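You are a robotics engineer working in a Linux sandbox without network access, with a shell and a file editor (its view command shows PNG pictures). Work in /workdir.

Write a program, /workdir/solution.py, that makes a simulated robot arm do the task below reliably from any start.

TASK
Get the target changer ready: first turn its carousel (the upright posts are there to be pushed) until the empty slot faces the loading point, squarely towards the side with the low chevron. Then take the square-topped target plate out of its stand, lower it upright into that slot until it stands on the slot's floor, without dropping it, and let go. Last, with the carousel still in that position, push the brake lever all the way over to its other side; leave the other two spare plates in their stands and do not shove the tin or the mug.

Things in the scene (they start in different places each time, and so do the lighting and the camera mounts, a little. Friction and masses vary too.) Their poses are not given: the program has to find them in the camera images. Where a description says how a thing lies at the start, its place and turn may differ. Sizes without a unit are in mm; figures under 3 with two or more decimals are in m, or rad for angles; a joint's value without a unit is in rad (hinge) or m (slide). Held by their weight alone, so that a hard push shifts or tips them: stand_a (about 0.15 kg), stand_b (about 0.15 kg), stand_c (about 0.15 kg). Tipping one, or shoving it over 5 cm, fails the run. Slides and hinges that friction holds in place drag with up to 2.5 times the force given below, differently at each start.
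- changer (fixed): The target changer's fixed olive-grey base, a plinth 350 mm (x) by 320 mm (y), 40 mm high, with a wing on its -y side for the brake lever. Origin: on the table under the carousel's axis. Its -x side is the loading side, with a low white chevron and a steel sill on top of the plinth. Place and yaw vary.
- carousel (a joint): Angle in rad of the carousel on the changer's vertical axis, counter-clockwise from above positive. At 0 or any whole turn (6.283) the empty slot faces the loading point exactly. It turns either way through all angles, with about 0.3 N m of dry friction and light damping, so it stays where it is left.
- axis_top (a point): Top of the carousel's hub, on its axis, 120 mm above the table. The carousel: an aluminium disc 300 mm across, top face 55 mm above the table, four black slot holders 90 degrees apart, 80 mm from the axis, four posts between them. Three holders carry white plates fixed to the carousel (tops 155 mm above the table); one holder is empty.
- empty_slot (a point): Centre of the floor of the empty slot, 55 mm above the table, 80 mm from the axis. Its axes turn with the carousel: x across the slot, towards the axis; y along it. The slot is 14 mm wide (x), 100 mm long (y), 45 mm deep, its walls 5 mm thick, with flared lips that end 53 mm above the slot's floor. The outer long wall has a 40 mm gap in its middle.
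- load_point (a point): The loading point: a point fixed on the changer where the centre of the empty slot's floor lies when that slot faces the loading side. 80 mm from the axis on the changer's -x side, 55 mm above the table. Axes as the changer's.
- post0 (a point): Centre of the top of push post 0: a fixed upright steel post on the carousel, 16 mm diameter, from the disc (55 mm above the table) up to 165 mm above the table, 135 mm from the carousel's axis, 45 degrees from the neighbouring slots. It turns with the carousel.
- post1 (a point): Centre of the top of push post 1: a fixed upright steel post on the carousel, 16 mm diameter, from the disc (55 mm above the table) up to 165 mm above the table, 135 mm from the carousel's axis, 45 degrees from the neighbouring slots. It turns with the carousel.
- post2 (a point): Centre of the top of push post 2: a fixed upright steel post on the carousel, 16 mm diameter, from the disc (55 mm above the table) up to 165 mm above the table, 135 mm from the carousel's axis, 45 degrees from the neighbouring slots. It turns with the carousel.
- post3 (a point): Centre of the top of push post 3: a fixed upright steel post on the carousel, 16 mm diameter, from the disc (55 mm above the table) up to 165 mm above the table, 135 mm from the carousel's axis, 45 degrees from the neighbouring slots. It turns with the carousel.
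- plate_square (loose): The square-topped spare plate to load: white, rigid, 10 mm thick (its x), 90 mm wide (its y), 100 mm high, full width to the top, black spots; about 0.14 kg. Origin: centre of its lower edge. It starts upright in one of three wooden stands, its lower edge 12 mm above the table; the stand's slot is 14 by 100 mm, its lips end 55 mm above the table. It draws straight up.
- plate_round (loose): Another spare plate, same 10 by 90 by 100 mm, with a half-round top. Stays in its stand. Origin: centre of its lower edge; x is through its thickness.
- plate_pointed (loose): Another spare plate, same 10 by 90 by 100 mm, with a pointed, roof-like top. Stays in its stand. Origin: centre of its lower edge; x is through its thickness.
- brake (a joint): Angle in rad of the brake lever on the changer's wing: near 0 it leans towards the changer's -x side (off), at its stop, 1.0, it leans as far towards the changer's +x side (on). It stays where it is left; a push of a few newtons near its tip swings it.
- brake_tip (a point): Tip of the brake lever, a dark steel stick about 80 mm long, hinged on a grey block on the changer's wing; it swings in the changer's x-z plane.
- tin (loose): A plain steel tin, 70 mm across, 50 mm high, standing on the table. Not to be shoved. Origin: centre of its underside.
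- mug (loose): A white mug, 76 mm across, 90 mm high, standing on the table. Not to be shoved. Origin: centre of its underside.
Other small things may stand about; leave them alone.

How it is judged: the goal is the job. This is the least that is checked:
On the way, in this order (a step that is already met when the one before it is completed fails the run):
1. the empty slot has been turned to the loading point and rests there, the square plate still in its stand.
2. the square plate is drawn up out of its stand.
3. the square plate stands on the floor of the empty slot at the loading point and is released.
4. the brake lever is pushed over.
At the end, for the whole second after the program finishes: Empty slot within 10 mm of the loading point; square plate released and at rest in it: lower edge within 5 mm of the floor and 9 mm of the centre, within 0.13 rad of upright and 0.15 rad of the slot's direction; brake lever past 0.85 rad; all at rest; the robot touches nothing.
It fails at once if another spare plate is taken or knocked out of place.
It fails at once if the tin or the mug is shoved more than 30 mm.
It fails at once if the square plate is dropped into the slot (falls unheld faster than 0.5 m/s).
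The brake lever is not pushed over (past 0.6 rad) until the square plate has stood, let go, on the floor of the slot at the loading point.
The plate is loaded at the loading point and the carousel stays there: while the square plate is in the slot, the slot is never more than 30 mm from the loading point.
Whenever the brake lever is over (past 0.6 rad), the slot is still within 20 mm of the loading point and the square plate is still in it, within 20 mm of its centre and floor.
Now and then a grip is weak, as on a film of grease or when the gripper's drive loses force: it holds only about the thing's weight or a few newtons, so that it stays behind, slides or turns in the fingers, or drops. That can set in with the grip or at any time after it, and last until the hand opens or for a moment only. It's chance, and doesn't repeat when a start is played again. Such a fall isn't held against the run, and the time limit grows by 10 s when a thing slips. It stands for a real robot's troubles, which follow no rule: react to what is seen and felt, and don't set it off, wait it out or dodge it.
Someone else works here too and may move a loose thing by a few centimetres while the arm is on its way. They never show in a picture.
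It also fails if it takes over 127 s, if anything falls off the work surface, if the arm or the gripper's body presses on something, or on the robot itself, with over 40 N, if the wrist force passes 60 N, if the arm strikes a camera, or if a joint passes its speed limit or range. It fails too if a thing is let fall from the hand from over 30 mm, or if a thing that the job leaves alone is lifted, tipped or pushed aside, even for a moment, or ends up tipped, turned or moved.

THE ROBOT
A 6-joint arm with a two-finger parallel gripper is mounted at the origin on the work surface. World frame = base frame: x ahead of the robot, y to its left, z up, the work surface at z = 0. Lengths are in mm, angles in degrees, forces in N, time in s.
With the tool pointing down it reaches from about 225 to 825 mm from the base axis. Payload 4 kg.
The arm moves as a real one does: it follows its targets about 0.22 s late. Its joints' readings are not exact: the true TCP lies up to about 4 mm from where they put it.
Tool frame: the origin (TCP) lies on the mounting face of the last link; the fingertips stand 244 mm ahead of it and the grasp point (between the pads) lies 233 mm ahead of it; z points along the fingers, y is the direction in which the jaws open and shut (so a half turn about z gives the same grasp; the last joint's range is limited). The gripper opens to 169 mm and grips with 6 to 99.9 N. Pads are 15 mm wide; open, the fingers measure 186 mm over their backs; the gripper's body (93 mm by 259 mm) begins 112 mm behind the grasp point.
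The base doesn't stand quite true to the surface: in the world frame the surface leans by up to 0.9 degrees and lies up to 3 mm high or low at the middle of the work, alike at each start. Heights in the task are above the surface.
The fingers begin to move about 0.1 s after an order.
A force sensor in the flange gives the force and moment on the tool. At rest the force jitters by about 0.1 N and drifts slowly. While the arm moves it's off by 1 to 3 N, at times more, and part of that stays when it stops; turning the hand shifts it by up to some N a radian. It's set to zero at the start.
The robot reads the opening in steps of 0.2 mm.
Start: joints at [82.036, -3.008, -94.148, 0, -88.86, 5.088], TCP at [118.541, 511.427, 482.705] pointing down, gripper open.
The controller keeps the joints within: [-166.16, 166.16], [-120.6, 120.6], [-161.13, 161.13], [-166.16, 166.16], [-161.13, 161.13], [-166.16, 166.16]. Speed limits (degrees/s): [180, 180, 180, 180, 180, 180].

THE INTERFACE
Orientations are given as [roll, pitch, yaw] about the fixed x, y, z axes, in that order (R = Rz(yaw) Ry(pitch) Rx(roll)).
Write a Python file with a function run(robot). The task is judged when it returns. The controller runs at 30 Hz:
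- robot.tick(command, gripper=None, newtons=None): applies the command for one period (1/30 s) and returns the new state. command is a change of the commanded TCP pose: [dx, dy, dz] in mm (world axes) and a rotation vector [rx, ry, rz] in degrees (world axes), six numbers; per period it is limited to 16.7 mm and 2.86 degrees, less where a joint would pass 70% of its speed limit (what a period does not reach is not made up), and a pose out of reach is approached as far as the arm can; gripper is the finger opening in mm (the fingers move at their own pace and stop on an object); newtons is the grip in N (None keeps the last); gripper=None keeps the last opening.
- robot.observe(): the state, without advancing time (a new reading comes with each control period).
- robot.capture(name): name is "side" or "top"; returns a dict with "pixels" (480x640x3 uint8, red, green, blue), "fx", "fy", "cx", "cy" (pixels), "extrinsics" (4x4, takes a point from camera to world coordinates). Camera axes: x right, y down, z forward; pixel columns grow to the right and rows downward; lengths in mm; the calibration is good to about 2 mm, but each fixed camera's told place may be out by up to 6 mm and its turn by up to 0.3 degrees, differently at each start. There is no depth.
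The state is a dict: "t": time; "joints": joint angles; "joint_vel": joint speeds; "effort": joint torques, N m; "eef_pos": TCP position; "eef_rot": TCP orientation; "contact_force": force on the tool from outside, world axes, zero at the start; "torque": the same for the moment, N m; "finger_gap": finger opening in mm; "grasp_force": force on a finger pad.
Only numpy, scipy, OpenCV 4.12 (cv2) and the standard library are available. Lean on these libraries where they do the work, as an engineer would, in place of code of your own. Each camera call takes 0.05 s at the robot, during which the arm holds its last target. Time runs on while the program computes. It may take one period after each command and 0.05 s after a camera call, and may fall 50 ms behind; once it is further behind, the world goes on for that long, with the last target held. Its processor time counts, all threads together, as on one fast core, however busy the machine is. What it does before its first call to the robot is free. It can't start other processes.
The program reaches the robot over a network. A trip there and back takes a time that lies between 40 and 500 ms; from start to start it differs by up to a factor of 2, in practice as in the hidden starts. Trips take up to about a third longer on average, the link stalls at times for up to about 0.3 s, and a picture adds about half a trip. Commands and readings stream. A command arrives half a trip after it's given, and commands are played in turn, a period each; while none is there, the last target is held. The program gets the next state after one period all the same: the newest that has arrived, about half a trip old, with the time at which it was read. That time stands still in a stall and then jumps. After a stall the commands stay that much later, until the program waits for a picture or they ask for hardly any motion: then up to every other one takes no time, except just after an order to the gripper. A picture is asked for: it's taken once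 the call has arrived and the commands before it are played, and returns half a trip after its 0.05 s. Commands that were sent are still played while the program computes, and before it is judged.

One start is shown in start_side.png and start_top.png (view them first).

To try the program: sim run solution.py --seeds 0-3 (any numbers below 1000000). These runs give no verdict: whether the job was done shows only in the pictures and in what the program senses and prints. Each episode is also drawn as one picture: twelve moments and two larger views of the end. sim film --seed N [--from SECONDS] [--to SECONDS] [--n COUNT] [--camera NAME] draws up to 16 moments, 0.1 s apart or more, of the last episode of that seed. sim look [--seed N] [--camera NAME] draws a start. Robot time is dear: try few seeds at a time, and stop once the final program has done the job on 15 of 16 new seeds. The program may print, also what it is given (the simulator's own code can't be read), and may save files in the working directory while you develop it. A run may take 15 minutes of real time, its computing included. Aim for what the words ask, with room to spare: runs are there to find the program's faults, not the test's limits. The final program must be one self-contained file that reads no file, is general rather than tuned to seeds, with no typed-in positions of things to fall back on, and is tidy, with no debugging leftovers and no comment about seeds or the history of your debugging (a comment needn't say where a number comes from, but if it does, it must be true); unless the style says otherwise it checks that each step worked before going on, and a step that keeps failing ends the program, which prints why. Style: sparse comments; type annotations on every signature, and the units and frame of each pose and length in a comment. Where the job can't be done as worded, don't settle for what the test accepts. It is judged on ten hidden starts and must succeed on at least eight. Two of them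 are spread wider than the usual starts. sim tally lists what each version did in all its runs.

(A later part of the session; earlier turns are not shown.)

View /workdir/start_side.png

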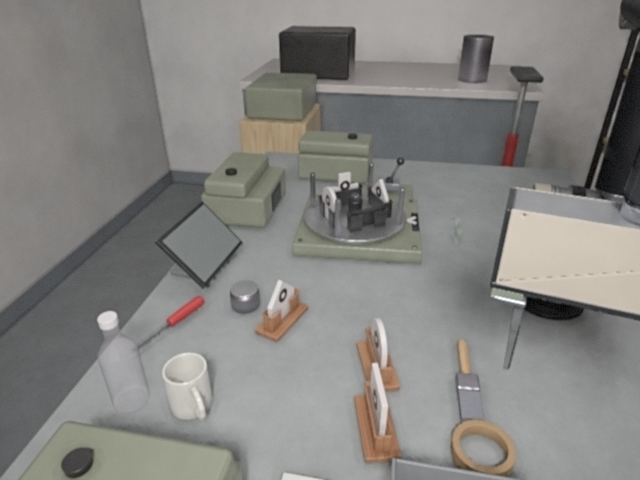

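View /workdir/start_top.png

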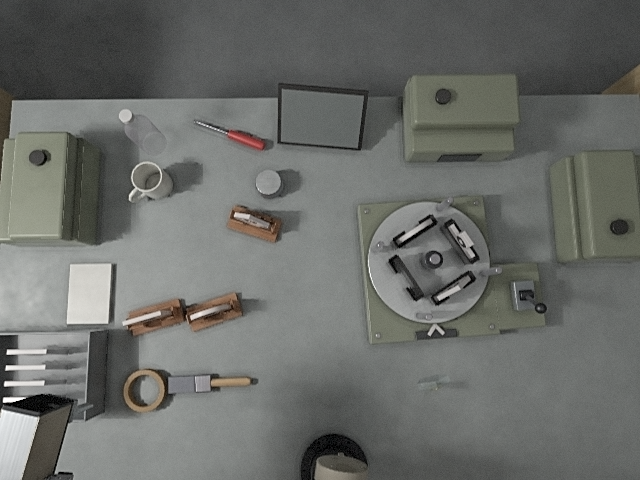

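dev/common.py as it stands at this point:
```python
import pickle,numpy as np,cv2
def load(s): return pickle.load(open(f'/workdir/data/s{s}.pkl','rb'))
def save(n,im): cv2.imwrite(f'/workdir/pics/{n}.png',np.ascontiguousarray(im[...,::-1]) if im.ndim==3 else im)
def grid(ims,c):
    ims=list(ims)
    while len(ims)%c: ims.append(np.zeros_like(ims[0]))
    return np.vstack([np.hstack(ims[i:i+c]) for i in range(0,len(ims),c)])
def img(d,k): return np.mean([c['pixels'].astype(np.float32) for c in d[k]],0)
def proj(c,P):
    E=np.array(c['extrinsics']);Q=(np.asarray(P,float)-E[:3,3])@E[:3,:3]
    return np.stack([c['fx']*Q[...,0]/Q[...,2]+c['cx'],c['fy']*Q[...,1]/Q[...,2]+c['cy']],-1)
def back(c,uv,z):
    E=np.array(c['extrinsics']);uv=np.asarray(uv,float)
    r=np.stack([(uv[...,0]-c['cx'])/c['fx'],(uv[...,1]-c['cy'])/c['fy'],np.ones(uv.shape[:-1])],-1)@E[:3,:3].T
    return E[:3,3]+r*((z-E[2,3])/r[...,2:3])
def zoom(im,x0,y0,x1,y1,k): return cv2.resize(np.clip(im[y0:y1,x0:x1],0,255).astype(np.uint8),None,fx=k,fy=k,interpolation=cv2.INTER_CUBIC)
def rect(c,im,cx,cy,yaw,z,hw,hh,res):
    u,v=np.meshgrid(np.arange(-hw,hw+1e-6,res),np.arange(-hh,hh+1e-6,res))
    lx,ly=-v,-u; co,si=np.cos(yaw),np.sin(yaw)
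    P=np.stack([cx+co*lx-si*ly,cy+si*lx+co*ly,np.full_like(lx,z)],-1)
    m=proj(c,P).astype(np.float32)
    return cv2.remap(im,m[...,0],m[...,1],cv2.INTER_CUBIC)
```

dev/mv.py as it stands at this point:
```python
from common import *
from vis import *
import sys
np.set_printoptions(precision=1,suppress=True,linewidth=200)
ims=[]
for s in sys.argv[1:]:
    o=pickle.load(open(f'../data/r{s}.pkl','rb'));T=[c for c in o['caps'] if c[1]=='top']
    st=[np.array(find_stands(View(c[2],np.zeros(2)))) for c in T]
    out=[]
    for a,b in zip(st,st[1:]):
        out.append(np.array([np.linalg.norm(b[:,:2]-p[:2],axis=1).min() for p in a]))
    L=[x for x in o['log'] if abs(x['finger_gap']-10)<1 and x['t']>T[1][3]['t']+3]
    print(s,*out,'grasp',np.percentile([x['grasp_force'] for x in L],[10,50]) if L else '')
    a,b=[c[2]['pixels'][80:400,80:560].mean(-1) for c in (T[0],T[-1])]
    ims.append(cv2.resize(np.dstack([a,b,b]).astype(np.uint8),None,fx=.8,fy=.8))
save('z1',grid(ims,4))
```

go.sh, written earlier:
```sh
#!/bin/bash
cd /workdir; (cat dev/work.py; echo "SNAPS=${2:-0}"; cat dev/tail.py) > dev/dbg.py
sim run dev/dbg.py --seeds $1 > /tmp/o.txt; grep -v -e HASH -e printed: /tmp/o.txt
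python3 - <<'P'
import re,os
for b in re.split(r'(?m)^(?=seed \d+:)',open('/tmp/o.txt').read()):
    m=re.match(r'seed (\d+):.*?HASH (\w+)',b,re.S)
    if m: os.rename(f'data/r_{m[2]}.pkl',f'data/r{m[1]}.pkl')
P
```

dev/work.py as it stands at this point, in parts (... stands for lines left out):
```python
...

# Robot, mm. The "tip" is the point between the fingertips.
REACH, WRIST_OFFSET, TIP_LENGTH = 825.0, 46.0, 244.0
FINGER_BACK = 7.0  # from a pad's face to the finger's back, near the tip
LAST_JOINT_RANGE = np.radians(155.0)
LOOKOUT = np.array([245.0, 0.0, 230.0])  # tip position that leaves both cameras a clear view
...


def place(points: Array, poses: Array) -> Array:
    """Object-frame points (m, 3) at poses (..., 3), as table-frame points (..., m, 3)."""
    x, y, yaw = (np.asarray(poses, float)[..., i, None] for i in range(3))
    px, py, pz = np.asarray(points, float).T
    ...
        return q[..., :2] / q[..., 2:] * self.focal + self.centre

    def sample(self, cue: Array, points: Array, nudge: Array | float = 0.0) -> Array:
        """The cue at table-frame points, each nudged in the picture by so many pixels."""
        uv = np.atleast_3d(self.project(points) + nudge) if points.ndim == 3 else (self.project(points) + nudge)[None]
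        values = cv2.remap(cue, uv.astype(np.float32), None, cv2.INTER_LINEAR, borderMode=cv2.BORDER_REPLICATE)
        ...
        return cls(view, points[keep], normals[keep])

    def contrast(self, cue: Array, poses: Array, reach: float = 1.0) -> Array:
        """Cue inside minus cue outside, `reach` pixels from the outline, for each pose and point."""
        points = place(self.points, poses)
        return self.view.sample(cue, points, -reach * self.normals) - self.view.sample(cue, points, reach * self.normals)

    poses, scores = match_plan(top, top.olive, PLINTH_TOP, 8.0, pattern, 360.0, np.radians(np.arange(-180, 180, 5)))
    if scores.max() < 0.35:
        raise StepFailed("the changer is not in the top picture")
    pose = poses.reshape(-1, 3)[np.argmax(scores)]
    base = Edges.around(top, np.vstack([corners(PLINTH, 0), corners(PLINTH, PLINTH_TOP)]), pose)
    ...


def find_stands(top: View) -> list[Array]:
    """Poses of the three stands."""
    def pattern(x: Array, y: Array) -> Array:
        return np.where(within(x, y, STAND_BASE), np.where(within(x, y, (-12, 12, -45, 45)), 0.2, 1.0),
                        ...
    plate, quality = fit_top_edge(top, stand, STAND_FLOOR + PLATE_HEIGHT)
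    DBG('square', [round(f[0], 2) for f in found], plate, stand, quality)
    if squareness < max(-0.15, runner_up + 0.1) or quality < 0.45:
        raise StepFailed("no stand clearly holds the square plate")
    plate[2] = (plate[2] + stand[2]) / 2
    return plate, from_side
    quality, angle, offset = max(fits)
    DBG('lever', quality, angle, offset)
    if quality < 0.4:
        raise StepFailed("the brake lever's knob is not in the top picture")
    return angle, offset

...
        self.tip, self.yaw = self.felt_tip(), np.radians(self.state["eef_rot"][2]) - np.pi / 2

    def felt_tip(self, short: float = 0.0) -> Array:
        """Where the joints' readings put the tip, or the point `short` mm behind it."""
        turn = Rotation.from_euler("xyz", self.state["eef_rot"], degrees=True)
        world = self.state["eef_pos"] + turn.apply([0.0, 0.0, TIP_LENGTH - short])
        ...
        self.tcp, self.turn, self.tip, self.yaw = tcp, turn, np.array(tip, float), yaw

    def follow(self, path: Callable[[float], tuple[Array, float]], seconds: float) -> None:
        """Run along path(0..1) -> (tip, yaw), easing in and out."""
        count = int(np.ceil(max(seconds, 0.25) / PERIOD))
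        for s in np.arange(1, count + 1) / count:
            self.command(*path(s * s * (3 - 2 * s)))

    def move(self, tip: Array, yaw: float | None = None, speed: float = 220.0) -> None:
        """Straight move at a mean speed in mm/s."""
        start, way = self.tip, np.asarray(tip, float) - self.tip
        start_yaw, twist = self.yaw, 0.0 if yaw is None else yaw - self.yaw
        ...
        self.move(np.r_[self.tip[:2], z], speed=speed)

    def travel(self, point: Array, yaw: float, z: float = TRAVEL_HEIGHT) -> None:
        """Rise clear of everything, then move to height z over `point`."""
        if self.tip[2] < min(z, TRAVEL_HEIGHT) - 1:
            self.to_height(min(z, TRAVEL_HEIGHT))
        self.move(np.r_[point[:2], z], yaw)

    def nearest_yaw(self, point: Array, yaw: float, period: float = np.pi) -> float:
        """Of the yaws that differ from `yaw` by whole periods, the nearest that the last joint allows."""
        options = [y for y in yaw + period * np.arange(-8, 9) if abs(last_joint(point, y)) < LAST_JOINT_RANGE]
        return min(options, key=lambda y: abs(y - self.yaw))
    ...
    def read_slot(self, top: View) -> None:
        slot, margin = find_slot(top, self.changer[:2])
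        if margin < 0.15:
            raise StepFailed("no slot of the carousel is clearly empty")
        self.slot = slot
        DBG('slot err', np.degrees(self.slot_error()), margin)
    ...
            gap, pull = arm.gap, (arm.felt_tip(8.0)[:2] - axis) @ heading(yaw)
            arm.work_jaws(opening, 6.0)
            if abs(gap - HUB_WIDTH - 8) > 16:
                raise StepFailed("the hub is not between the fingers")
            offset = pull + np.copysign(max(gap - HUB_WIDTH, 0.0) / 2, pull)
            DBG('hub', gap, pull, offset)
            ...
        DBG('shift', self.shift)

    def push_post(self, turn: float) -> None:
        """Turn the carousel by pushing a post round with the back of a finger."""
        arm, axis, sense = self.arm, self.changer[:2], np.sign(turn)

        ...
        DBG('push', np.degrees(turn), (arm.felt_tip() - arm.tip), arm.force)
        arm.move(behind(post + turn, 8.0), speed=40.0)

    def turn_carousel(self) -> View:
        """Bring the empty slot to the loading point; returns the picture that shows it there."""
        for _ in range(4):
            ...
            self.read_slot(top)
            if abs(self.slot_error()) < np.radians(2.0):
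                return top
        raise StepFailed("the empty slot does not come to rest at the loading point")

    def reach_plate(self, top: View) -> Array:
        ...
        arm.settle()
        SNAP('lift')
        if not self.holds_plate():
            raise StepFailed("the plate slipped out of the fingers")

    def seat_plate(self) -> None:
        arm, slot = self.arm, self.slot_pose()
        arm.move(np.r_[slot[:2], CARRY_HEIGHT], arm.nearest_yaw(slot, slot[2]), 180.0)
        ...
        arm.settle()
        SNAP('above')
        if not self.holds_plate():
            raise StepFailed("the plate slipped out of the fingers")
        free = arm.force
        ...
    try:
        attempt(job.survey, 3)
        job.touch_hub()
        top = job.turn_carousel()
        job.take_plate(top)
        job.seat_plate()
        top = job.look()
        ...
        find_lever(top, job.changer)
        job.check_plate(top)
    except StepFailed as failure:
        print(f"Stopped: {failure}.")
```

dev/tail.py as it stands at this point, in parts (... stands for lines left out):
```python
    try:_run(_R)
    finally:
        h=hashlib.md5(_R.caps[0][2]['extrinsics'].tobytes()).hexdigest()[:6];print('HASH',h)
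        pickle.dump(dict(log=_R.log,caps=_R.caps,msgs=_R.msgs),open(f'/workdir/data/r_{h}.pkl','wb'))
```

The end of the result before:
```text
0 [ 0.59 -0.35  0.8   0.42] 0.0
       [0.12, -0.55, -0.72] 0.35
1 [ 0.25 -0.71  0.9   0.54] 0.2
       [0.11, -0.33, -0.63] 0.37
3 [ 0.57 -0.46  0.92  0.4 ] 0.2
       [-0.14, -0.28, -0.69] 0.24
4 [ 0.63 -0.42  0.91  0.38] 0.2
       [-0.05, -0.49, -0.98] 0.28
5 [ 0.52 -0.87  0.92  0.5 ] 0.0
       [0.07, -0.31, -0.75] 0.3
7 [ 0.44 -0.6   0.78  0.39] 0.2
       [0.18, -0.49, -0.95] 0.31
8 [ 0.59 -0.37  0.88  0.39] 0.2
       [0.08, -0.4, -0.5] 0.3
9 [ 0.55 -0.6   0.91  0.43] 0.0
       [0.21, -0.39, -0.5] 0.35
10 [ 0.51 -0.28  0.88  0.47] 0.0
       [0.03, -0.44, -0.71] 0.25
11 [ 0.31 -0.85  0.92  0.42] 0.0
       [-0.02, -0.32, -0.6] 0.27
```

```bash
cd /workdir; cat > solution.py <<'E'
"""Turn the target changer's carousel, load the square plate into its empty slot, set the brake.

Unless a comment says otherwise, lengths are in mm, angles in rad, forces in N and times in s, and
positions are in the table frame: the world frame tipped onto the work surface. A "pose" is
(x, y, yaw) in that frame.
"""
from __future__ import annotations

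import itertools
from dataclasses import dataclass
from typing import Any, Callable

import cv2
import numpy as np
from scipy.spatial.transform import Rotation

Array = np.ndarray

# The work surface in the world frame, mm: z = height + slope . (x, y). Measured by touching it.
TABLE_HEIGHT, TABLE_SLOPE = -6.0, (0.0063, 0.0128)
TABLE_TURN = Rotation.from_rotvec([TABLE_SLOPE[1], -TABLE_SLOPE[0], 0.0])
TABLE_ORIGIN = np.array([0.0, 0.0, TABLE_HEIGHT])
SEARCH_RADIUS = 890.0  # mm from the robot's base

# Changer frame, mm. Rectangles are (x min, x max, y min, y max).
PLINTH, WING, PLINTH_TOP = (-190.0, 160.0, -160.0, 160.0), (-180.0, -22.0, -274.0, -160.0), 40.0
DISC_RADIUS, DISC_TOP = 150.0, 55.0
HUB_WIDTH, HUB_TOP, CAP_RADIUS = 43.8, 120.0, 13.0
SLOT_RADIUS, LIP_TOP = 80.0, 108.0
POST_CIRCLE, POST_RADIUS, POST_TOP = 135.0, 8.0, 165.0
LEVER_PIVOT, LEVER_LENGTH, KNOB_RADIUS = np.array([-100.0, -222.0, 68.0]), 80.0, 13.0
LEVER_STOP = 1.0  # rad; the lever is upright at half of this

# Stand frame, mm.
STAND_BASE, STAND_FLOOR, STAND_LIP = (-30.0, 30.0, -65.0, 65.0), 12.0, 55.0

# Plate frame, mm. The outlines are (y, z) of the part that shows above a stand.
PLATE_THICKNESS, PLATE_WIDTH, PLATE_HEIGHT = 10.0, 90.0, 100.0
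ARC = np.linspace(0.0, np.pi, 13)
PLATE_OUTLINES = {
    "square": [(45, 46), (45, 100), (-45, 100), (-45, 46)],
    "round": [(45, 46), *zip(45 * np.cos(ARC), 55 + 45 * np.sin(ARC)), (-45, 46)],
    "pointed": [(45, 46), (45, 55), (0, 100), (-45, 55), (-45, 46)],
}

# Hand, mm. The "tip" is the point between the fingertips.
TIP_LENGTH = 244.0  # from the TCP to the tip
WRIST_OFFSET = 46.0  # of the tool's axis from the plane of the arm
FINGER_BACK = 9.3  # from a pad's face to the finger's back
PANEL_HALF_WIDTH, PANEL_OFFSET = 125.0, 30.0  # the body's pale side panels, from the tool's axis
PANEL_HEIGHTS = (145.5, 244.5)  # their lower and upper edges, above the tip
GRIP_HEIGHT = 63.0  # of the tip above the held plate's lower edge

# Tip positions in the table frame, mm.
LOOKOUT = np.array([245.0, 0.0, 230.0])  # leaves both cameras a clear view
TRAVEL_HEIGHT, CARRY_HEIGHT = 200.0, 265.0

PERIOD = 1 / 30  # s
LAST_JOINT_RANGE = np.radians(155.0)
SLOT_TOLERANCE = np.radians(2.0)
PROBE_FORCE, GRIP_FORCE, FIST_FORCE = 6.0, 15.0, 30.0  # N
PLATE_OPENING, HUB_OPENING = 44.0, 78.0  # mm between the pads


class StepFailed(Exception):
    """A step of the job did not work."""


# Geometry

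def wrap(angle: float, period: float = 2 * np.pi) -> float:
    return (angle + period / 2) % period - period / 2


def heading(angle: float) -> Array:
    return np.array([np.cos(angle), np.sin(angle)])


def place(points: Array, poses: Array) -> Array:
    """Object-frame points (m, 3) at poses (..., 3), as table-frame points (..., m, 3)."""
    x, y, yaw = (np.asarray(poses, float)[..., i, None] for i in range(3))
    px, py, pz = np.asarray(points, float).T
    c, s = np.cos(yaw), np.sin(yaw)
    return np.stack(np.broadcast_arrays(x + c * px - s * py, y + s * px + c * py, pz), -1)


def lattice(*axes: Any) -> Array:
    return np.array(list(itertools.product(*axes)), float)


def box(rect: tuple[float, ...], *heights: float) -> Array:
    return lattice(rect[:2], rect[2:], heights)


def circle(radius: float, z: float, count: int) -> Array:
    a = np.linspace(0, 2 * np.pi, count, endpoint=False)
    return np.c_[radius * np.cos(a), radius * np.sin(a), np.full(count, z)]


def within(x: Array, y: Array, rect: tuple[float, ...], margin: float = 0.0) -> Array:
    return (x > rect[0] - margin) & (x < rect[1] + margin) & (y > rect[2] - margin) & (y < rect[3] + margin)


def knob_point(angle: float) -> Array:
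    """Centre of the brake lever's knob, mm in the changer's frame."""
    lean = angle - LEVER_STOP / 2
    return LEVER_PIVOT + LEVER_LENGTH * np.array([np.sin(lean), 0.0, np.cos(lean)])


# Vision

class View:
    """One picture: its camera model in the table frame, and colour cues relative to the table's grey."""

    def __init__(self, shot: dict, shift: Array) -> None:
        """shift: (x, y) correction of the camera's told place, mm in the table frame."""
        extrinsics = np.asarray(shot["extrinsics"], float)
        self.axes = TABLE_TURN.inv().as_matrix() @ extrinsics[:3, :3]
        self.eye = TABLE_TURN.inv().apply(extrinsics[:3, 3] - TABLE_ORIGIN) + np.r_[shift, 0.0]
        self.focal = np.array([shot["fx"], shot["fy"]], float)
        self.centre = np.array([shot["cx"], shot["cy"]], float)
        rgb = np.asarray(shot["pixels"], np.float32)
        table = np.median(rgb[160:420:4, 160:480:4].reshape(-1, 3), axis=0)
        red, green, blue = cv2.split(np.log(cv2.GaussianBlur(rgb / table, (0, 0), 0.6) + 0.1))
        self.light = (green + blue) / 2
        self.wood = np.clip((red - green - 0.04) / 0.18, 0, 1) * np.clip((green - blue) / 0.1, 0, 1)
        self.olive = np.clip((green - blue - 0.02) / 0.06, 0, 1) * (red - green < 0.06)

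    def project(self, points: Array) -> Array:
        q = (points - self.eye) @ self.axes
        return q[..., :2] / q[..., 2:] * self.focal + self.centre

    def sample(self, cue: Array, points: Array, nudge: Array | float = 0.0) -> Array:
        """The cue at table-frame points, each nudged in the picture by so many pixels."""
        uv = (self.project(points) + nudge).reshape(-1, points.shape[-2], 2).astype(np.float32)
        return cv2.remap(cue, uv, None, cv2.INTER_LINEAR, borderMode=cv2.BORDER_REPLICATE).reshape(points.shape[:-1])


@dataclass
class Outline:
    """Object-frame points (mm) on a silhouette, with its outward unit normals in one picture."""

    view: View
    points: Array
    normals: Array

    @classmethod
    def around(cls, view: View, solid: Array, pose: Array, above: float = -1.0) -> Outline:
        """The silhouette of the convex hull of `solid` near `pose`, where it is higher than `above`."""
        uv = view.project(place(solid, pose))
        hull = cv2.convexHull(uv.astype(np.float32), returnPoints=False).ravel()
        points, normals = [], []
        for a, b in zip(hull, np.roll(hull, -1)):
            du, dv = uv[b] - uv[a]
            length = np.hypot(du, dv)
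            count = max(1, round(length / 1.5))
            points.append(solid[a] + np.outer((np.arange(count) + 0.5) / count, solid[b] - solid[a]))
            normals.append(np.tile([dv / length, -du / length], (count, 1)))
        keep = np.vstack(points)[:, 2] > above
        return cls(view, np.vstack(points)[keep], np.vstack(normals)[keep])

    def contrast(self, cue: Array, poses: Array, reach: float = 1.0) -> Array:
        """Cue inside minus cue outside, `reach` pixels from the outline, for each pose and point."""
        points, step = place(self.points, poses), reach * self.normals
        return self.view.sample(cue, points, -step) - self.view.sample(cue, points, step)

    def brighter(self, poses: Array, scale: float, reach: float = 1.0) -> Array:
        """From -1 to 1 for each pose: how consistently the inside is brighter than the outside."""
        return np.tanh(self.contrast(self.view.light, poses, reach) / scale).mean(-1)


def climb(score: Callable[[Array], Array], start: Array, span: tuple[float, ...],
          rounds: int = 4) -> tuple[Array, float]:
    """Coarse-to-fine grid search for the best pose within about `span` (mm, mm, rad) of `start`."""
    steps = lattice(*[np.linspace(-s, s, 7) if s else [0.0] for s in span])
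    best, value = np.asarray(start, float), 0.0
    for k in range(rounds):
        poses = best + steps * 0.4**k
        scores = score(poses)
        best, value = poses[np.argmax(scores)], float(scores.max())
    return best, value


def match_plan(view: View, cue: Array, z: float, cell: float, pattern: Callable[[Array, Array], Array],
               radius: float, yaws: Array) -> tuple[Array, Array]:
    """Slide and turn pattern(x, y) over the cue on the plane at height z; each cell's best pose and score."""
    x, y = np.mgrid[0:SEARCH_RADIUS + 100:cell, -SEARCH_RADIUS:SEARCH_RADIUS:cell]
    plan = view.sample(cue, np.stack([x, y, np.full_like(x, z)], -1))
    n = int(radius / cell)
    u, v = np.mgrid[-n:n + 1, -n:n + 1] * cell
    scores = []
    for yaw in yaws:
        c, s = heading(yaw)
        kernel = pattern(c * u + s * v, c * v - s * u).astype(np.float32)
        scores.append(cv2.filter2D(plan, -1, kernel / kernel[kernel > 0].sum(), borderType=cv2.BORDER_CONSTANT))
    poses = np.stack([x, y, yaws[np.argmax(scores, 0)]], -1)
    return poses.reshape(-1, 3), (np.max(scores, 0) * (np.hypot(x, y) < SEARCH_RADIUS)).ravel()


def find_changer(top: View) -> Array:
    """The changer's pose: yaw from its olive base, place from the bright cap on the dark hub."""
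    def pattern(x: Array, y: Array) -> Array:
        olive = (within(x, y, PLINTH) | within(x, y, WING)) & (np.hypot(x, y) > DISC_RADIUS)
        return np.where(olive, 1.0, -0.6 * (within(x, y, PLINTH, 30) | within(x, y, WING, 30)))

    poses, scores = match_plan(top, top.olive, PLINTH_TOP, 8.0, pattern, 360.0, np.radians(np.arange(-180, 180, 5)))
    if scores.max() < 0.25:
        raise StepFailed("the changer is not in the top picture")
    pose = poses[np.argmax(scores)]
    base = Outline.around(top, box(PLINTH, 0.0, PLINTH_TOP), pose)
    disc = Outline.around(top, circle(DISC_RADIUS, DISC_TOP, 60), pose)
    pose, _ = climb(lambda p: base.contrast(top.olive, p, 1.5).sum(-1) - disc.contrast(top.olive, p, 1.5).sum(-1),
                    pose, (9, 9, 0.07), 5)
    cap = Outline.around(top, circle(CAP_RADIUS, HUB_TOP, 24), pose)
    return climb(lambda p: cap.brighter(p, 0.6), pose, (6, 6, 0))[0]


def find_holders(top: View, axis: Array) -> tuple[float, float]:
    """Direction from the axis (x, y) to the darkest holder, and how much darker it is than the rest."""
    def brightness(points: Array, angles: Array) -> Array:
        """points: (outward, along, z) in mm from a slot's centre; one value per angle and holder."""
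        poses = lattice(axis[:1], axis[1:2], (angles[:, None] + np.arange(4) * np.pi / 2).ravel())
        return top.sample(top.light, place(points + [SLOT_RADIUS, 0, 0], poses)).mean(-1).reshape(-1, 4)

    def rim(half_width: float, half_length: float) -> Array:
        sides = lattice([-half_width, half_width], np.r_[-52:-23:4, 24:53:4], [LIP_TOP - 3])
        return np.vstack([sides, lattice(np.r_[-8:9:4], [-half_length, half_length], [LIP_TOP - 3])])

    angles = np.radians(np.arange(0, 90, 0.2))
    angle = angles[np.argmax((brightness(rim(20, 63), angles) - brightness(rim(11, 54), angles)).sum(-1))]
    shoulders = lattice([-3, 0, 3], np.r_[-42:-29:3, 30:43:3], [LIP_TOP + 4, LIP_TOP + 10])
    plates = brightness(shoulders, np.array([angle]))[0]
    darkest, second = np.argsort(plates)[:2]
    return wrap(angle + darkest * np.pi / 2), float(plates[second] - plates[darkest])


def fit_stand(view: View, guess: Array, span: tuple[float, ...]) -> Array:
    outline = Outline.around(view, box(STAND_BASE, 0.0, STAND_FLOOR), guess)
    rough, _ = climb(lambda p: outline.contrast(view.wood, p, 3.0).mean(-1), guess, span, 2)
    return climb(lambda p: outline.contrast(view.wood, p, 1.5).mean(-1), rough, (3, 3, span[2] / 3), 3)[0]


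def fit_plate(view: View, shape: str, guess: Array, span: tuple[float, ...]) -> tuple[Array, float]:
    """Pose of a plate of this shape standing in a stand, and how well the silhouette fits."""
    solid = np.array([(side * PLATE_THICKNESS / 2, y, z + STAND_FLOOR)
                      for side in (-1, 1) for y, z in PLATE_OUTLINES[shape]])
    outline = Outline.around(view, solid, guess, STAND_LIP + 8)
    return climb(lambda p: outline.brighter(p, 0.25), guess, span, 3)


def fit_top_edge(top: View, guess: Array, floor: float) -> Array | None:
    """Pose of a square plate standing at height `floor`, from its white top edge; None if it is not there."""
    x, y, z = PLATE_THICKNESS / 2, PLATE_WIDTH / 2, floor + PLATE_HEIGHT
    outline = Outline.around(top, box((-x, x, -y, y), z), guess)
    pose, quality = climb(lambda p: outline.brighter(p, 0.4), guess, (4, 6, 0.06))
    along = top.sample(top.light, place(lattice([0], np.linspace(5 - y, y - 5, 21), [z]), pose))
    return pose if quality > 0.45 and np.percentile(along, 15) > 0.0 else None


def find_stands(top: View) -> list[Array]:
    """Poses of the three stands."""
    def pattern(x: Array, y: Array) -> Array:
        wood = np.where(within(x, y, (-12, 12, -PLATE_WIDTH / 2, PLATE_WIDTH / 2)), 0.2, 1.0)
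        return np.where(within(x, y, STAND_BASE), wood, -0.6 * within(x, y, STAND_BASE, 14))

    poses, scores = match_plan(top, top.wood, STAND_FLOOR + 8, 4.0, pattern, 92.0, np.radians(np.arange(-90, 90, 7.5)))
    stands = []
    for _ in range(3):
        stand = fit_stand(top, poses[np.argmax(scores)], (9, 9, 0.15))
        offset = poses[:, :2] - stand[:2]
        scores[within(offset @ heading(stand[2]), offset @ heading(stand[2] + np.pi / 2), (-52, 52, -110, 110))] = -1
        stands.append(stand)
    return stands


def find_square_plate(top: View, side: View) -> tuple[Array, Array]:
    """The square plate's pose, and its stand's pose as the side camera sees it."""
    found = []
    for stand in find_stands(top):
        from_side = fit_stand(side, stand, (21, 21, 0.03))
        fits = {shape: fit_plate(top, shape, stand, (2, 2, 0.02))[1] + fit_plate(side, shape, from_side, (2, 6, 0.02))[1]
                for shape in PLATE_OUTLINES}
        found.append((fits["square"] - max(fits["round"], fits["pointed"]), stand, from_side))
    found.sort(key=lambda entry: -entry[0])
    (squareness, stand, from_side), runner_up = found[0], found[1][0]
    plate = fit_top_edge(top, stand, STAND_FLOOR)
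    if plate is None or squareness < max(-0.15, runner_up + 0.1):
        raise StepFailed("no stand clearly holds the square plate")
    return np.r_[plate[:2], (plate[2] + stand[2]) / 2], from_side


def sight_hand(side: View, tip: Array, yaw: float) -> Array | None:
    """Pixels by which the hand's side panel shows away from where the arm says it is; None if unseen."""
    hand = np.r_[tip[:2], yaw]
    facing = np.sign((side.eye - tip)[:2] @ heading(yaw + np.pi / 2))
    panel = lattice([-PANEL_HALF_WIDTH, PANEL_HALF_WIDTH], [facing * PANEL_OFFSET], tip[2] + np.array(PANEL_HEIGHTS))
    outline = Outline.around(side, panel, hand)
    rough, _ = climb(lambda p: outline.brighter(p, 0.5, 3.0), hand, (15, 30, 0), 3)
    seen, quality = climb(lambda p: outline.brighter(p, 0.8, 1.2), rough, (5, 9, 0))
    return (side.project(place(panel, seen)) - side.project(place(panel, hand))).mean(0) if quality > 0.3 else None


def find_lever(top: View, changer: Array) -> tuple[float, float]:
    """The brake lever's angle, and how far its knob lies from the modelled plane (mm, changer's y)."""
    offsets = np.arange(-5.0, 6.0)
    poses = changer + np.outer(offsets, np.r_[heading(changer[2] + np.pi / 2), 0.0])
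    fits = []
    for angle in np.arange(-0.1, LEVER_STOP + 0.11, 0.02):
        darker = -Outline.around(top, circle(KNOB_RADIUS, 0.0, 20) + knob_point(angle), changer).brighter(poses, 0.4)
        fits.append((darker.max(), angle, offsets[np.argmax(darker)]))
    quality, angle, offset = max(fits)
    if quality < 0.35:
        raise StepFailed("the brake lever's knob is not in the top picture")
    return angle, offset


# Motion

def last_joint(point: Array, yaw: float) -> float:
    """Angle of the last joint with the tip over `point` and the jaws moving along `yaw`."""
    bearing = np.arctan2(point[1], point[0]) + np.arcsin(WRIST_OFFSET / np.hypot(point[0], point[1]))
    return bearing - yaw - np.pi / 2


class Arm:
    """Smooth moves with the fingers straight down.

    `tip` (mm) and `yaw` (the direction the jaws move along) are the commanded values, in the table frame.
    """

    def __init__(self, robot: Any) -> None:
        self.robot = robot
        self.state = robot.observe()
        self.adopt_reading()

    def adopt_reading(self) -> None:
        """Take the present reading as the commanded pose; only valid at rest and out of contact."""
        self.tcp = np.array(self.state["eef_pos"], float)  # mm, world frame
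        self.turn = Rotation.from_euler("xyz", self.state["eef_rot"], degrees=True)  # world frame
        self.tip = self.felt_tip()
        first_joint, sixth_joint = np.radians(self.state["joints"])[[0, 5]]
        rough = first_joint - sixth_joint - np.pi / 2
        self.yaw = rough + wrap(np.radians(self.state["eef_rot"][2]) - np.pi / 2 - rough)

    def felt_tip(self, short: float = 0.0) -> Array:
        """Where the joints' readings put the tip, or the point `short` mm behind it."""
        turn = Rotation.from_euler("xyz", self.state["eef_rot"], degrees=True)
        world = self.state["eef_pos"] + turn.apply([0.0, 0.0, TIP_LENGTH - short])
        return TABLE_TURN.inv().apply(world - TABLE_ORIGIN)

    @property
    def upward_force(self) -> float:
        return float(self.state["contact_force"][2])

    @property
    def gap(self) -> float:
        return float(self.state["finger_gap"])

    def command(self, tip: Array, yaw: float) -> None:
        turn = TABLE_TURN * Rotation.from_euler("xz", [np.pi, yaw + np.pi / 2])
        tcp = TABLE_TURN.apply(tip) + TABLE_ORIGIN - turn.apply([0.0, 0.0, TIP_LENGTH])
        self.state = self.robot.tick([*(tcp - self.tcp), *(turn * self.turn.inv()).as_rotvec(degrees=True)])
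        self.tcp, self.turn, self.tip, self.yaw = tcp, turn, np.array(tip, float), yaw

    def follow(self, path: Callable[[float], tuple[Array, float]], seconds: float) -> None:
        """Run along path(0..1) -> (tip, yaw), easing in and out."""
        count = int(np.ceil(max(seconds, 0.25) / PERIOD))
        for s in np.arange(1, count + 1) / count:
            self.command(*path(s * s * (3 - 2 * s)))

    def move(self, tip: Array, yaw: float | None = None, speed: float = 220.0) -> None:
        """Straight move at a mean speed in mm/s."""
        start, way = self.tip, np.asarray(tip, float) - self.tip
        start_yaw, twist = self.yaw, 0.0 if yaw is None else yaw - self.yaw
        length = np.linalg.norm(way)
        seconds = max(length / speed, np.sqrt(length / 150.0), abs(twist) / 0.85)
        self.follow(lambda s: (start + s * way, start_yaw + s * twist), seconds)

    def to_height(self, z: float, speed: float = 220.0) -> None:
        self.move(np.r_[self.tip[:2], z], speed=speed)

    def rise(self) -> None:
        if self.tip[2] < TRAVEL_HEIGHT - 1:
            self.to_height(TRAVEL_HEIGHT)

    def travel(self, point: Array, yaw: float, z: float = TRAVEL_HEIGHT) -> None:
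        """Rise clear of everything, then move to height z over `point`."""
        self.rise()
        self.move(np.r_[point[:2], z], yaw)

    def nearest_yaw(self, point: Array, yaw: float, period: float = np.pi) -> float:
        """Of the yaws that differ from `yaw` by whole periods, the nearest that the last joint allows."""
        options = [y for y in yaw + period * np.arange(-8, 9) if abs(last_joint(point, y)) < LAST_JOINT_RANGE]
        return min(options, key=lambda y: abs(y - self.yaw))

    def rest(self, done: Callable[[], bool] = lambda: False) -> None:
        """Hold until done(), or until the link's delay has passed and tip and jaws stand still."""
        seen = []
        for _ in range(int(3.0 / PERIOD)):
            self.command(self.tip, self.yaw)
            seen.append(np.r_[self.state["t"], self.felt_tip(), self.gap])
            earlier = [reading for reading in seen if reading[0] <= seen[-1][0] - 0.2]
            waited = len(seen) * PERIOD >= 0.8 and seen[-1][0] - seen[0][0] >= 0.8
            if done() or (waited and np.abs(seen[-1] - earlier[-1])[1:].max() < 0.25):
                return

    def arrive(self) -> None:
        self.rest(lambda: np.linalg.norm(self.felt_tip() - self.tip) < 0.5)

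    def set_jaws(self, gap: float, newtons: float) -> None:
        self.state = self.robot.tick([0.0] * 6, gripper=gap, newtons=newtons)

    def open_jaws(self, gap: float) -> None:
        self.set_jaws(gap, GRIP_FORCE)
        self.rest(lambda: abs(self.gap - gap) < 1.0)

    def close_jaws(self, newtons: float, speed: float) -> None:
        """Close at `speed` mm/s and wait until the fingers have stopped."""
        for gap in np.arange(self.gap, 0.0, -speed * PERIOD):
            self.set_jaws(float(gap), newtons)
        self.set_jaws(0.0, newtons)
        self.rest()


# The job

class Job:
    def __init__(self, robot: Any) -> None:
        self.robot = robot
        self.arm = Arm(robot)
        self.shift = np.zeros(2)  # (x, y) correction of the top camera's place, mm
        self.top = self.view("top")  # the latest unobstructed top picture
        self.changer = find_changer(self.top)  # pose
        self.slot = self.find_empty_slot()  # direction from the axis to the slot being loaded

    def view(self, name: str) -> View:
        return View(self.robot.capture(name), self.shift if name == "top" else np.zeros(2))

    def look(self) -> None:
        """Get out of the way and take a new top picture."""
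        self.arm.travel(LOOKOUT, self.arm.nearest_yaw(LOOKOUT, 0.0), LOOKOUT[2])
        self.top = self.view("top")

    def find_empty_slot(self) -> float:
        direction, margin = find_holders(self.top, self.changer[:2])
        if margin < 0.1:
            raise StepFailed("no slot of the carousel is clearly empty")
        return direction

    def slot_error(self) -> float:
        """The turn that would bring the slot to the loading point."""
        return wrap(self.changer[2] + np.pi - self.slot)

    def slot_pose(self) -> Array:
        return np.r_[self.changer[:2] + SLOT_RADIUS * heading(self.slot), wrap(self.slot + np.pi)]

    def holds_plate(self) -> bool:
        return abs(self.arm.gap - PLATE_THICKNESS) < 2.5

    def is_loaded(self) -> bool:
        """Whether the latest picture shows the square plate standing in the slot, at the loading point."""
        self.slot += wrap(find_holders(self.top, self.changer[:2])[0] - self.slot, np.pi / 2)
        if fit_top_edge(self.top, self.slot_pose(), DISC_TOP) is None:
            return False
        if abs(self.slot_error()) > 3 * SLOT_TOLERANCE:
            raise StepFailed("the carousel has turned away with the plate in it")
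        return True

    def touch_hub(self) -> None:
        """Close the fingers lightly on the hub, crosswise, to tie the top camera to the arm."""
        arm, axis = self.arm, self.changer[:2].copy()
        first = arm.nearest_yaw(axis, self.slot + np.pi / 4, np.pi / 2)
        second = first + np.copysign(np.pi / 2, last_joint(axis, first))
        arm.set_jaws(HUB_OPENING, PROBE_FORCE)
        arm.travel(axis, first)
        arm.to_height(HUB_TOP - 24, 110.0)
        arm.rest()
        arm.adopt_reading()
        for count, yaw in enumerate([first, second, first, second]):
            arm.move(np.r_[axis, HUB_TOP - 24], yaw)
            arm.arrive()
            arm.close_jaws(PROBE_FORCE, 200.0)
            # The first finger to touch pulls the compliant arm towards the hub; any slack is the rest of the way.
            slack, pull = arm.gap - HUB_WIDTH, (arm.felt_tip(8.0)[:2] - axis) @ heading(yaw)
            arm.open_jaws(HUB_OPENING)
            if slack < -10:
                raise StepFailed("the hub is not between the fingers")
            offset = pull + np.copysign(max(slack, 0.0) / 2, pull)
            axis += offset * heading(yaw)
            if count and abs(offset) < 6.0:
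                self.shift += axis - self.changer[:2]
                self.changer[:2] = axis
                return
        raise StepFailed("touching the hub does not give a steady place for it")

    def push_post(self, turn: float) -> None:
        """Turn the carousel by pushing a post round with the back of a finger."""
        arm, axis, sense = self.arm, self.changer[:2], np.sign(turn)

        def behind(post: float, clearance: float = 0.0) -> Array:
            """Tip position `clearance` mm short of the post that lies in the direction `post`."""
            back = sense * (POST_RADIUS + FINGER_BACK + clearance) * heading(post + np.pi / 2)
            return np.r_[axis + POST_CIRCLE * heading(post) - back, POST_TOP - 28]

        options, sweep = [], np.linspace(0.0, turn, 9)
        for post, halves in itertools.product(self.slot + np.pi / 4 + np.arange(4) * np.pi / 2, range(-6, 4)):
            yaw = post + np.pi / 2 + halves * np.pi
            if all(abs(last_joint(behind(post + s), yaw + s)) < LAST_JOINT_RANGE for s in sweep):
                farthest = max(np.hypot(*behind(post + s)[:2]) for s in sweep)
                options.append((farthest / 100 + abs(yaw - arm.yaw), post, yaw))
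        _, post, yaw = min(options)
        arm.rise()
        arm.set_jaws(0.0, FIST_FORCE)
        arm.travel(behind(post, 9.0), yaw)
        arm.move(behind(post, 9.0), speed=120.0)
        arm.move(behind(post), speed=20.0)
        arm.follow(lambda s: (behind(post + s * turn), yaw + s * turn), 0.6 + abs(turn) / 0.55)
        arm.rest()
        give = sense * (arm.tip - arm.felt_tip())[:2] @ heading(post + turn + np.pi / 2)
        if give > 1.0:
            arm.move(behind(post + turn, -0.8 * min(give, 7.0)), speed=8.0)
            arm.rest()
        arm.move(behind(post + turn, 8.0), speed=40.0)

    def turn_carousel(self) -> None:
        for _ in range(4):
            if abs(self.slot_error()) > SLOT_TOLERANCE:
                self.push_post(self.slot_error())
            self.look()
            self.slot = self.find_empty_slot()
            if abs(self.slot_error()) <= SLOT_TOLERANCE:
                return
        raise StepFailed("the empty slot does not come to rest at the loading point")

    def watch_stand(self, stand: Array) -> View:
        """A side picture that shows the stand still at the pose where that camera saw it before."""
        self.arm.arrive()
        side = self.view("side")
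        if np.any(np.abs(fit_stand(side, stand, (30, 30, 0.15)) - stand) > [3.0, 6.0, 0.07]):
            raise StepFailed("the square plate has been moved")
        return side

    def reach_plate(self) -> None:
        """Put the open fingers round the square plate, centred on it by the side camera."""
        arm = self.arm
        arm.set_jaws(PLATE_OPENING, GRIP_FORCE)
        plate, stand = find_square_plate(self.top, self.view("side"))
        arm.travel(plate, arm.nearest_yaw(plate, plate[2]))
        arm.to_height(STAND_FLOOR + PLATE_HEIGHT + 15)
        side = self.watch_stand(stand)
        correction = sight_hand(side, arm.felt_tip(), arm.yaw)
        if correction is not None:
            side.centre += correction
            across = (fit_plate(side, "square", plate, (8, 12, 0))[0] - plate)[:2] @ heading(plate[2])
            plate[:2] += np.clip(across, -7.0, 7.0) * heading(plate[2])
        arm.move(np.r_[plate[:2], STAND_FLOOR + GRIP_HEIGHT], speed=70.0)
        self.watch_stand(stand)

    def grip_plate(self) -> None:
        arm = self.arm
        for _ in range(3):
            arm.close_jaws(GRIP_FORCE, 35.0)
            if self.holds_plate() and arm.state["grasp_force"] > 0.7 * GRIP_FORCE:
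                return
            print(f"Poor grip: {arm.gap:.1f} mm, {arm.state['grasp_force']:.1f} N.")
            arm.open_jaws(PLATE_OPENING)
        raise StepFailed("the fingers do not get a firm grip on the plate")

    def check_grip(self) -> None:
        if not self.holds_plate():
            raise StepFailed("the plate slipped out of the fingers")

    def carry_plate(self) -> None:
        arm, slot = self.arm, self.slot_pose()
        arm.to_height(arm.tip[2] + 50, 60.0)
        arm.to_height(CARRY_HEIGHT, 150.0)
        self.check_grip()
        arm.move(np.r_[slot[:2], CARRY_HEIGHT], arm.nearest_yaw(slot, slot[2]), 200.0)
        self.check_grip()
        arm.to_height(LIP_TOP + GRIP_HEIGHT + 10, 110.0)

    def seat_plate(self) -> None:
        """Feed the plate between the lips, lower it until the floor pushes back, and let go."""
        arm, slot = self.arm, self.slot_pose()
        for along in (0.0, 6.0, -6.0):
            arm.move(np.r_[slot[:2] + along * heading(slot[2] + np.pi / 2), arm.tip[2]])
            arm.arrive()
            self.check_grip()
            free = arm.upward_force
            arm.to_height(LIP_TOP + GRIP_HEIGHT - 10, 30.0)
            arm.rest()
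            if arm.upward_force - free < 5.0:
                break
            print("The plate is caught on the slot's lips.")
            arm.to_height(LIP_TOP + GRIP_HEIGHT + 10, 60.0)
        else:
            raise StepFailed("the plate does not enter the slot")
        for depth in (-1.0, 1.0, 3.0, 5.0):
            arm.to_height(DISC_TOP + GRIP_HEIGHT - depth, 35.0)
            arm.rest()
            if arm.upward_force - free > 2.2:
                break
        arm.open_jaws(30.0)

    def load_plate(self) -> None:
        for _ in range(5):
            self.turn_carousel()
            try:
                self.reach_plate()
                self.grip_plate()
                self.carry_plate()
                self.seat_plate()
            except StepFailed as failure:
                if self.holds_plate():
                    raise
                print(f"Looking again: {failure}.")
            self.look()
            if self.is_loaded():
                return
        raise StepFailed("the square plate could not be loaded")

    def push_lever(self, angle: float, offset: float) -> None:
        """Push the knob from `angle` until the lever stops; offset: mm along the changer's y."""
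        arm = self.arm

        def behind(lever: float, clearance: float) -> Array:
            """Tip position `clearance` mm short of the knob at this lever angle."""
            x, y, _ = knob_point(lever)
            tip = [x - KNOB_RADIUS - FINGER_BACK - clearance, y + offset, knob_point(0.0)[2] - 10]
            return place(np.array([tip]), self.changer)[0]

        start = behind(angle, 9.0)
        arm.set_jaws(0.0, FIST_FORCE)
        arm.travel(start, arm.nearest_yaw(start, self.changer[2]))
        arm.move(start, speed=120.0)
        reached = -np.inf
        for overrun in (2.0, 5.0, 8.0, 11.0):
            arm.move(behind(LEVER_STOP, -overrun), speed=45.0)
            arm.rest()
            before, reached = reached, arm.felt_tip()[:2] @ heading(self.changer[2])
            if reached - before < 1.0:
                break
        arm.move(behind(LEVER_STOP, 10.0), speed=60.0)

    def set_brake(self) -> None:
        for _ in range(3):
            self.push_lever(*find_lever(self.top, self.changer))
            self.look()
            if not self.is_loaded():
                raise StepFailed("the square plate is no longer in the slot")
            if find_lever(self.top, self.changer)[0] > LEVER_STOP - 0.08:
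                return
        raise StepFailed("the brake lever does not go all the way over")


def run(robot: Any) -> None:
    try:
        job = Job(robot)
        job.touch_hub()
        job.load_plate()
        job.set_brake()
        job.arm.arrive()
        print("Done: the square plate is loaded and the brake is on.")
    except StepFailed as failure:
        print(f"Stopped: {failure}.")
E
cat > dev/tail.py <<'E'

import pickle,hashlib
np.set_printoptions(precision=2,suppress=True,linewidth=200)
_R=None
class Rec:
    def __init__(s,r): s.r=r;s.log=[];s.caps=[];s.s=None;s.msgs=[]
    def observe(s): s.s=s.r.observe();return s.s
    def tick(s,c,gripper=None,newtons=None):
        s.s=s.r.tick(c,gripper=gripper,newtons=newtons);s.log.append(dict(s.s,g=gripper));return s.s
    def capture(s,n,tag=''):
        c=s.r.capture(n);s.caps.append((tag,n,c,s.r.observe(),len(s.log)));return c
def DBG(*a):
    _R.msgs.append((len(_R.log),a));print('%5.1f'%_R.s['t'],*[round(float(x),2) if isinstance(x,(float,np.floating)) else x for x in a])
def _wrapm(name,info):
    f=getattr(Job,name)
    def g(self,*a):
        r=f(self,*a);DBG(name,*info(self));return r
    setattr(Job,name,g)
_wrapm('touch_hub',lambda j:[j.shift])
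_wrapm('turn_carousel',lambda j:[np.degrees(j.slot_error())])
_wrapm('grip_plate',lambda j:[j.arm.gap,j.arm.state['grasp_force']])
_wrapm('seat_plate',lambda j:[j.arm.tip[2]-118])
_wrapm('is_loaded',lambda j:[np.degrees(j.slot_error()),(lambda p:None if p is None else p-j.slot_pose())(fit_top_edge(j.top,j.slot_pose(),55))])
_wrapm('set_brake',lambda j:find_lever(j.top,j.changer))
_run=run
def run(robot):
    global _R
    _R=Rec(robot)
    try:_run(_R)
    finally:
        h=hashlib.md5(_R.caps[0][2]['extrinsics'].tobytes()).hexdigest()[:6];print('HASH',h)
        pickle.dump(dict(log=_R.log,caps=_R.caps,msgs=_R.msgs),open(f'/workdir/data/r_{h}.pkl','wb'))
E
sed -i 's|(cat dev/work.py; echo "SNAPS=${2:-0}"; cat dev/tail.py)|cat solution.py dev/tail.py $2|' dev/go.sh
cd dev; cat > off.py <<'E'
import sys;sys.path.insert(0,'..')
from common import *
from solution import *
for s in range(24):
    d=load(s);t=View(d['top'][1],np.zeros(2));v=View(d['side'][1],np.zeros(2));ch=find_changer(t);a,m=find_holders(t,ch[:2]);print(s,round(np.degrees(a)),round(m,2),find_square_plate(t,v)[0].round(),np.round(find_lever(t,ch),2),end=' | ')
E
python3 off.py; echo; ./go.sh 3-8 | grep -v drawn; python3 mv.py 3 4 5 6 7 8
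```

```text
0 78 0.76 [639. 177.   0.] [0.1 1. ] | 1 80 0.46 [586. 238.  -0.] [0.06 3.  ] | 2 17 1.16 [554. 233.  -0.] [0.08 1.  ] | 3 103 0.63 [490. 364.   0.] [0.06 0.  ] | 4 -45 0.87 [547. 256.  -0.] [0.1 2. ] | 5 -63 1.12 [660. 284.   0.] [0.04 2.  ] | 6 -92 0.8 [375. 372.   0.] [0.04 1.  ] | 7 -65 0.82 [566. 126.   0.] [0.1 2. ] | 8 121 0.78 [506. 476.   0.] [0.02 1.  ] | 9 91 0.53 [574. 244.  -0.] [0.04 1.  ] | 10 -7 0.83 [553. 314.   0.] [0.02 2.  ] | 11 -67 0.91 [546. 346.   0.] [0.08 2.  ] | 12 -131 0.77 [539. 142.   0.] [0.04 3.  ] | 13 -128 0.8 [546. 187.  -0.] [0.12 0.  ] | 14 -42 0.79 [670. 260.   0.] [0.06 0.  ] | 15 -44 0.87 [450. 317.  -0.] [0.12 1.  ] | 16 130 0.89 [509. 283.   0.] [0.08 0.  ] | 17 71 0.81 [377. 262.  -0.] [0.04 2.  ] | 18 -56 1.02 [473. 132.  -0.] [0.12 2.  ] | 19 -1 0.91 [533. 233.  -0.] [0.06 2.  ] | 20 -137 0.72 [451. 325.  -0.] [0. 0.] | 21 -89 0.82 [573. 288.  -0.] [0.1 0. ] | 22 10 0.83 [419. 318.   0.] [0.1 1. ] | 23 39 0.86 [342. 325.   0.] [0.1 1. ] | 
seed 3: ran (59.7 s, 0.61 s of it while the program computed)
  peaks (forces smoothed over 0.04 s; joint_speed as a share of its limit): {'wrist_N': 12.56, 'joint_speed': 0.39}
     13.5 touch_hub [-0.68  0.15]
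     23.5 turn_carousel -0.38
     33.0 grip_plate 9.81 14.97
     44.8 seat_plate -1.0
     47.0 is_loaded -0.38 [-0.21  0.93 -0.  ]
     57.3 is_loaded -0.38 [-0.3  0.8 -0. ]
     57.3 set_brake 1.0 0.0
    Done: the square plate is loaded and the brake is on.
seed 4: ran (62.9 s, 0.62 s of it while the program computed)
  peaks (forces smoothed over 0.04 s; joint_speed as a share of its limit): {'wrist_N': 20.26, 'joint_speed': 0.4}
     14.7 touch_hub [ 5.47 -4.  ]
     26.0 turn_carousel -0.17
     36.1 grip_plate 9.81 14.96
     47.7 seat_plate -1.0
     49.8 is_loaded -0.37 [-0.32  4.48 -0.01]
     60.3 is_loaded -0.37 [-0.23  4.22 -0.  ]
     60.3 set_brake 1.0 2.0
    Done: the square plate is loaded and the brake is on.
seed 5: ran (66.88 s, 0.47 s of it while the program computed)
  peaks (forces smoothed over 0.04 s; joint_speed as a share of its limit): {'wrist_N': 15.48, 'joint_speed': 0.39}
     15.2 touch_hub [ 2.16 -4.25]
     27.4 turn_carousel -0.56
     38.5 grip_plate 9.81 14.97
     50.7 seat_plate -1.0
     53.0 is_loaded -0.56 [-0.13  2.48  0.02]
     64.2 is_loaded -0.56 [-0.21  2.45  0.02]
     64.2 set_brake 0.98 2.0
    Done: the square plate is loaded and the brake is on.
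seed 6: ran (62.08 s, 0.45 s of it while the program computed)
  peaks (forces smoothed over 0.04 s; joint_speed as a share of its limit): {'wrist_N': 12.93, 'joint_speed': 0.38}
     14.3 touch_hub [ 2.52 -1.76]
     24.7 turn_carousel -0.48
    Poor grip: 10.0 mm, 7.6 N.
     36.7 grip_plate 9.81 15.0
     47.9 seat_plate -1.0
     50.1 is_loaded -0.48 [-0.75  2.8   0.01]
     59.8 is_loaded -0.48 [-0.75  2.93  0.01]
     59.8 set_brake 1.02 0.0
    Done: the square plate is loaded and the brake is on.
seed 7: ran (75.43 s, 0.84 s of it while the program computed)
  peaks (forces smoothed over 0.04 s; joint_speed as a share of its limit): {'wrist_N': 13.43, 'joint_speed': 0.38}
     14.8 touch_hub [ 1.62 -2.36]
     27.4 turn_carousel -0.67
     36.7 grip_plate 9.81 15.0
    Looking again: the plate slipped out of the fingers.
     40.1 is_loaded -0.67 None
     40.9 turn_carousel -0.67
     50.3 grip_plate 9.81 14.97
     60.8 seat_plate -1.0
     63.0 is_loaded -0.47 [-0.13  1.2   0.01]
     73.0 is_loaded -0.47 [-0.13  1.2   0.01]
     73.0 set_brake 1.02 1.0
    Done: the square plate is loaded and the brake is on.
seed 8: ran (61.78 s, 0.72 s of it while the program computed)
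  peaks (forces smoothed over 0.04 s; joint_speed as a share of its limit): {'wrist_N': 11.85, 'joint_speed': 0.38}
     14.7 touch_hub [ 0.41 -0.54]
     24.7 turn_carousel 0.24
     34.7 grip_plate 9.81 14.98
     46.7 seat_plate -1.0
     48.9 is_loaded 0.04 [-0.13  1.46 -0.01]
     59.2 is_loaded 0.04 [-0.3   1.33 -0.01]
     59.2 set_brake 1.0 1.0
    Done: the square plate is loaded and the brake is on.
6 run
3 [0.  0.2 0.1] [0.  0.3 2.8] [0.  0.2 0.2] grasp [15. 15.]
4 [0.  0.1 0.2] [0.1 2.2 0.2] [0.3 0.2 0.2] grasp [15. 15.]
5 [0.2 1.2 0.4] [0.2 0.  4. ] [0.4 0.2 0. ] grasp [15. 15.]
6 [0.4 0.4 0.2] [0.1 0.2 0. ] [0.1 0.2 0.2] grasp [15. 15.]
7 [0. 0. 0.] [0.1 0.  1. ] [0.1 0.2 0. ] [0.1 0.2 2.5] [0.2 0.1 0.2] grasp [15. 15.]
8 [0.  0.3 0.1] [0.2 1.2 0.2] [0.4 0.1 0.2] grasp [15. 15.]
```

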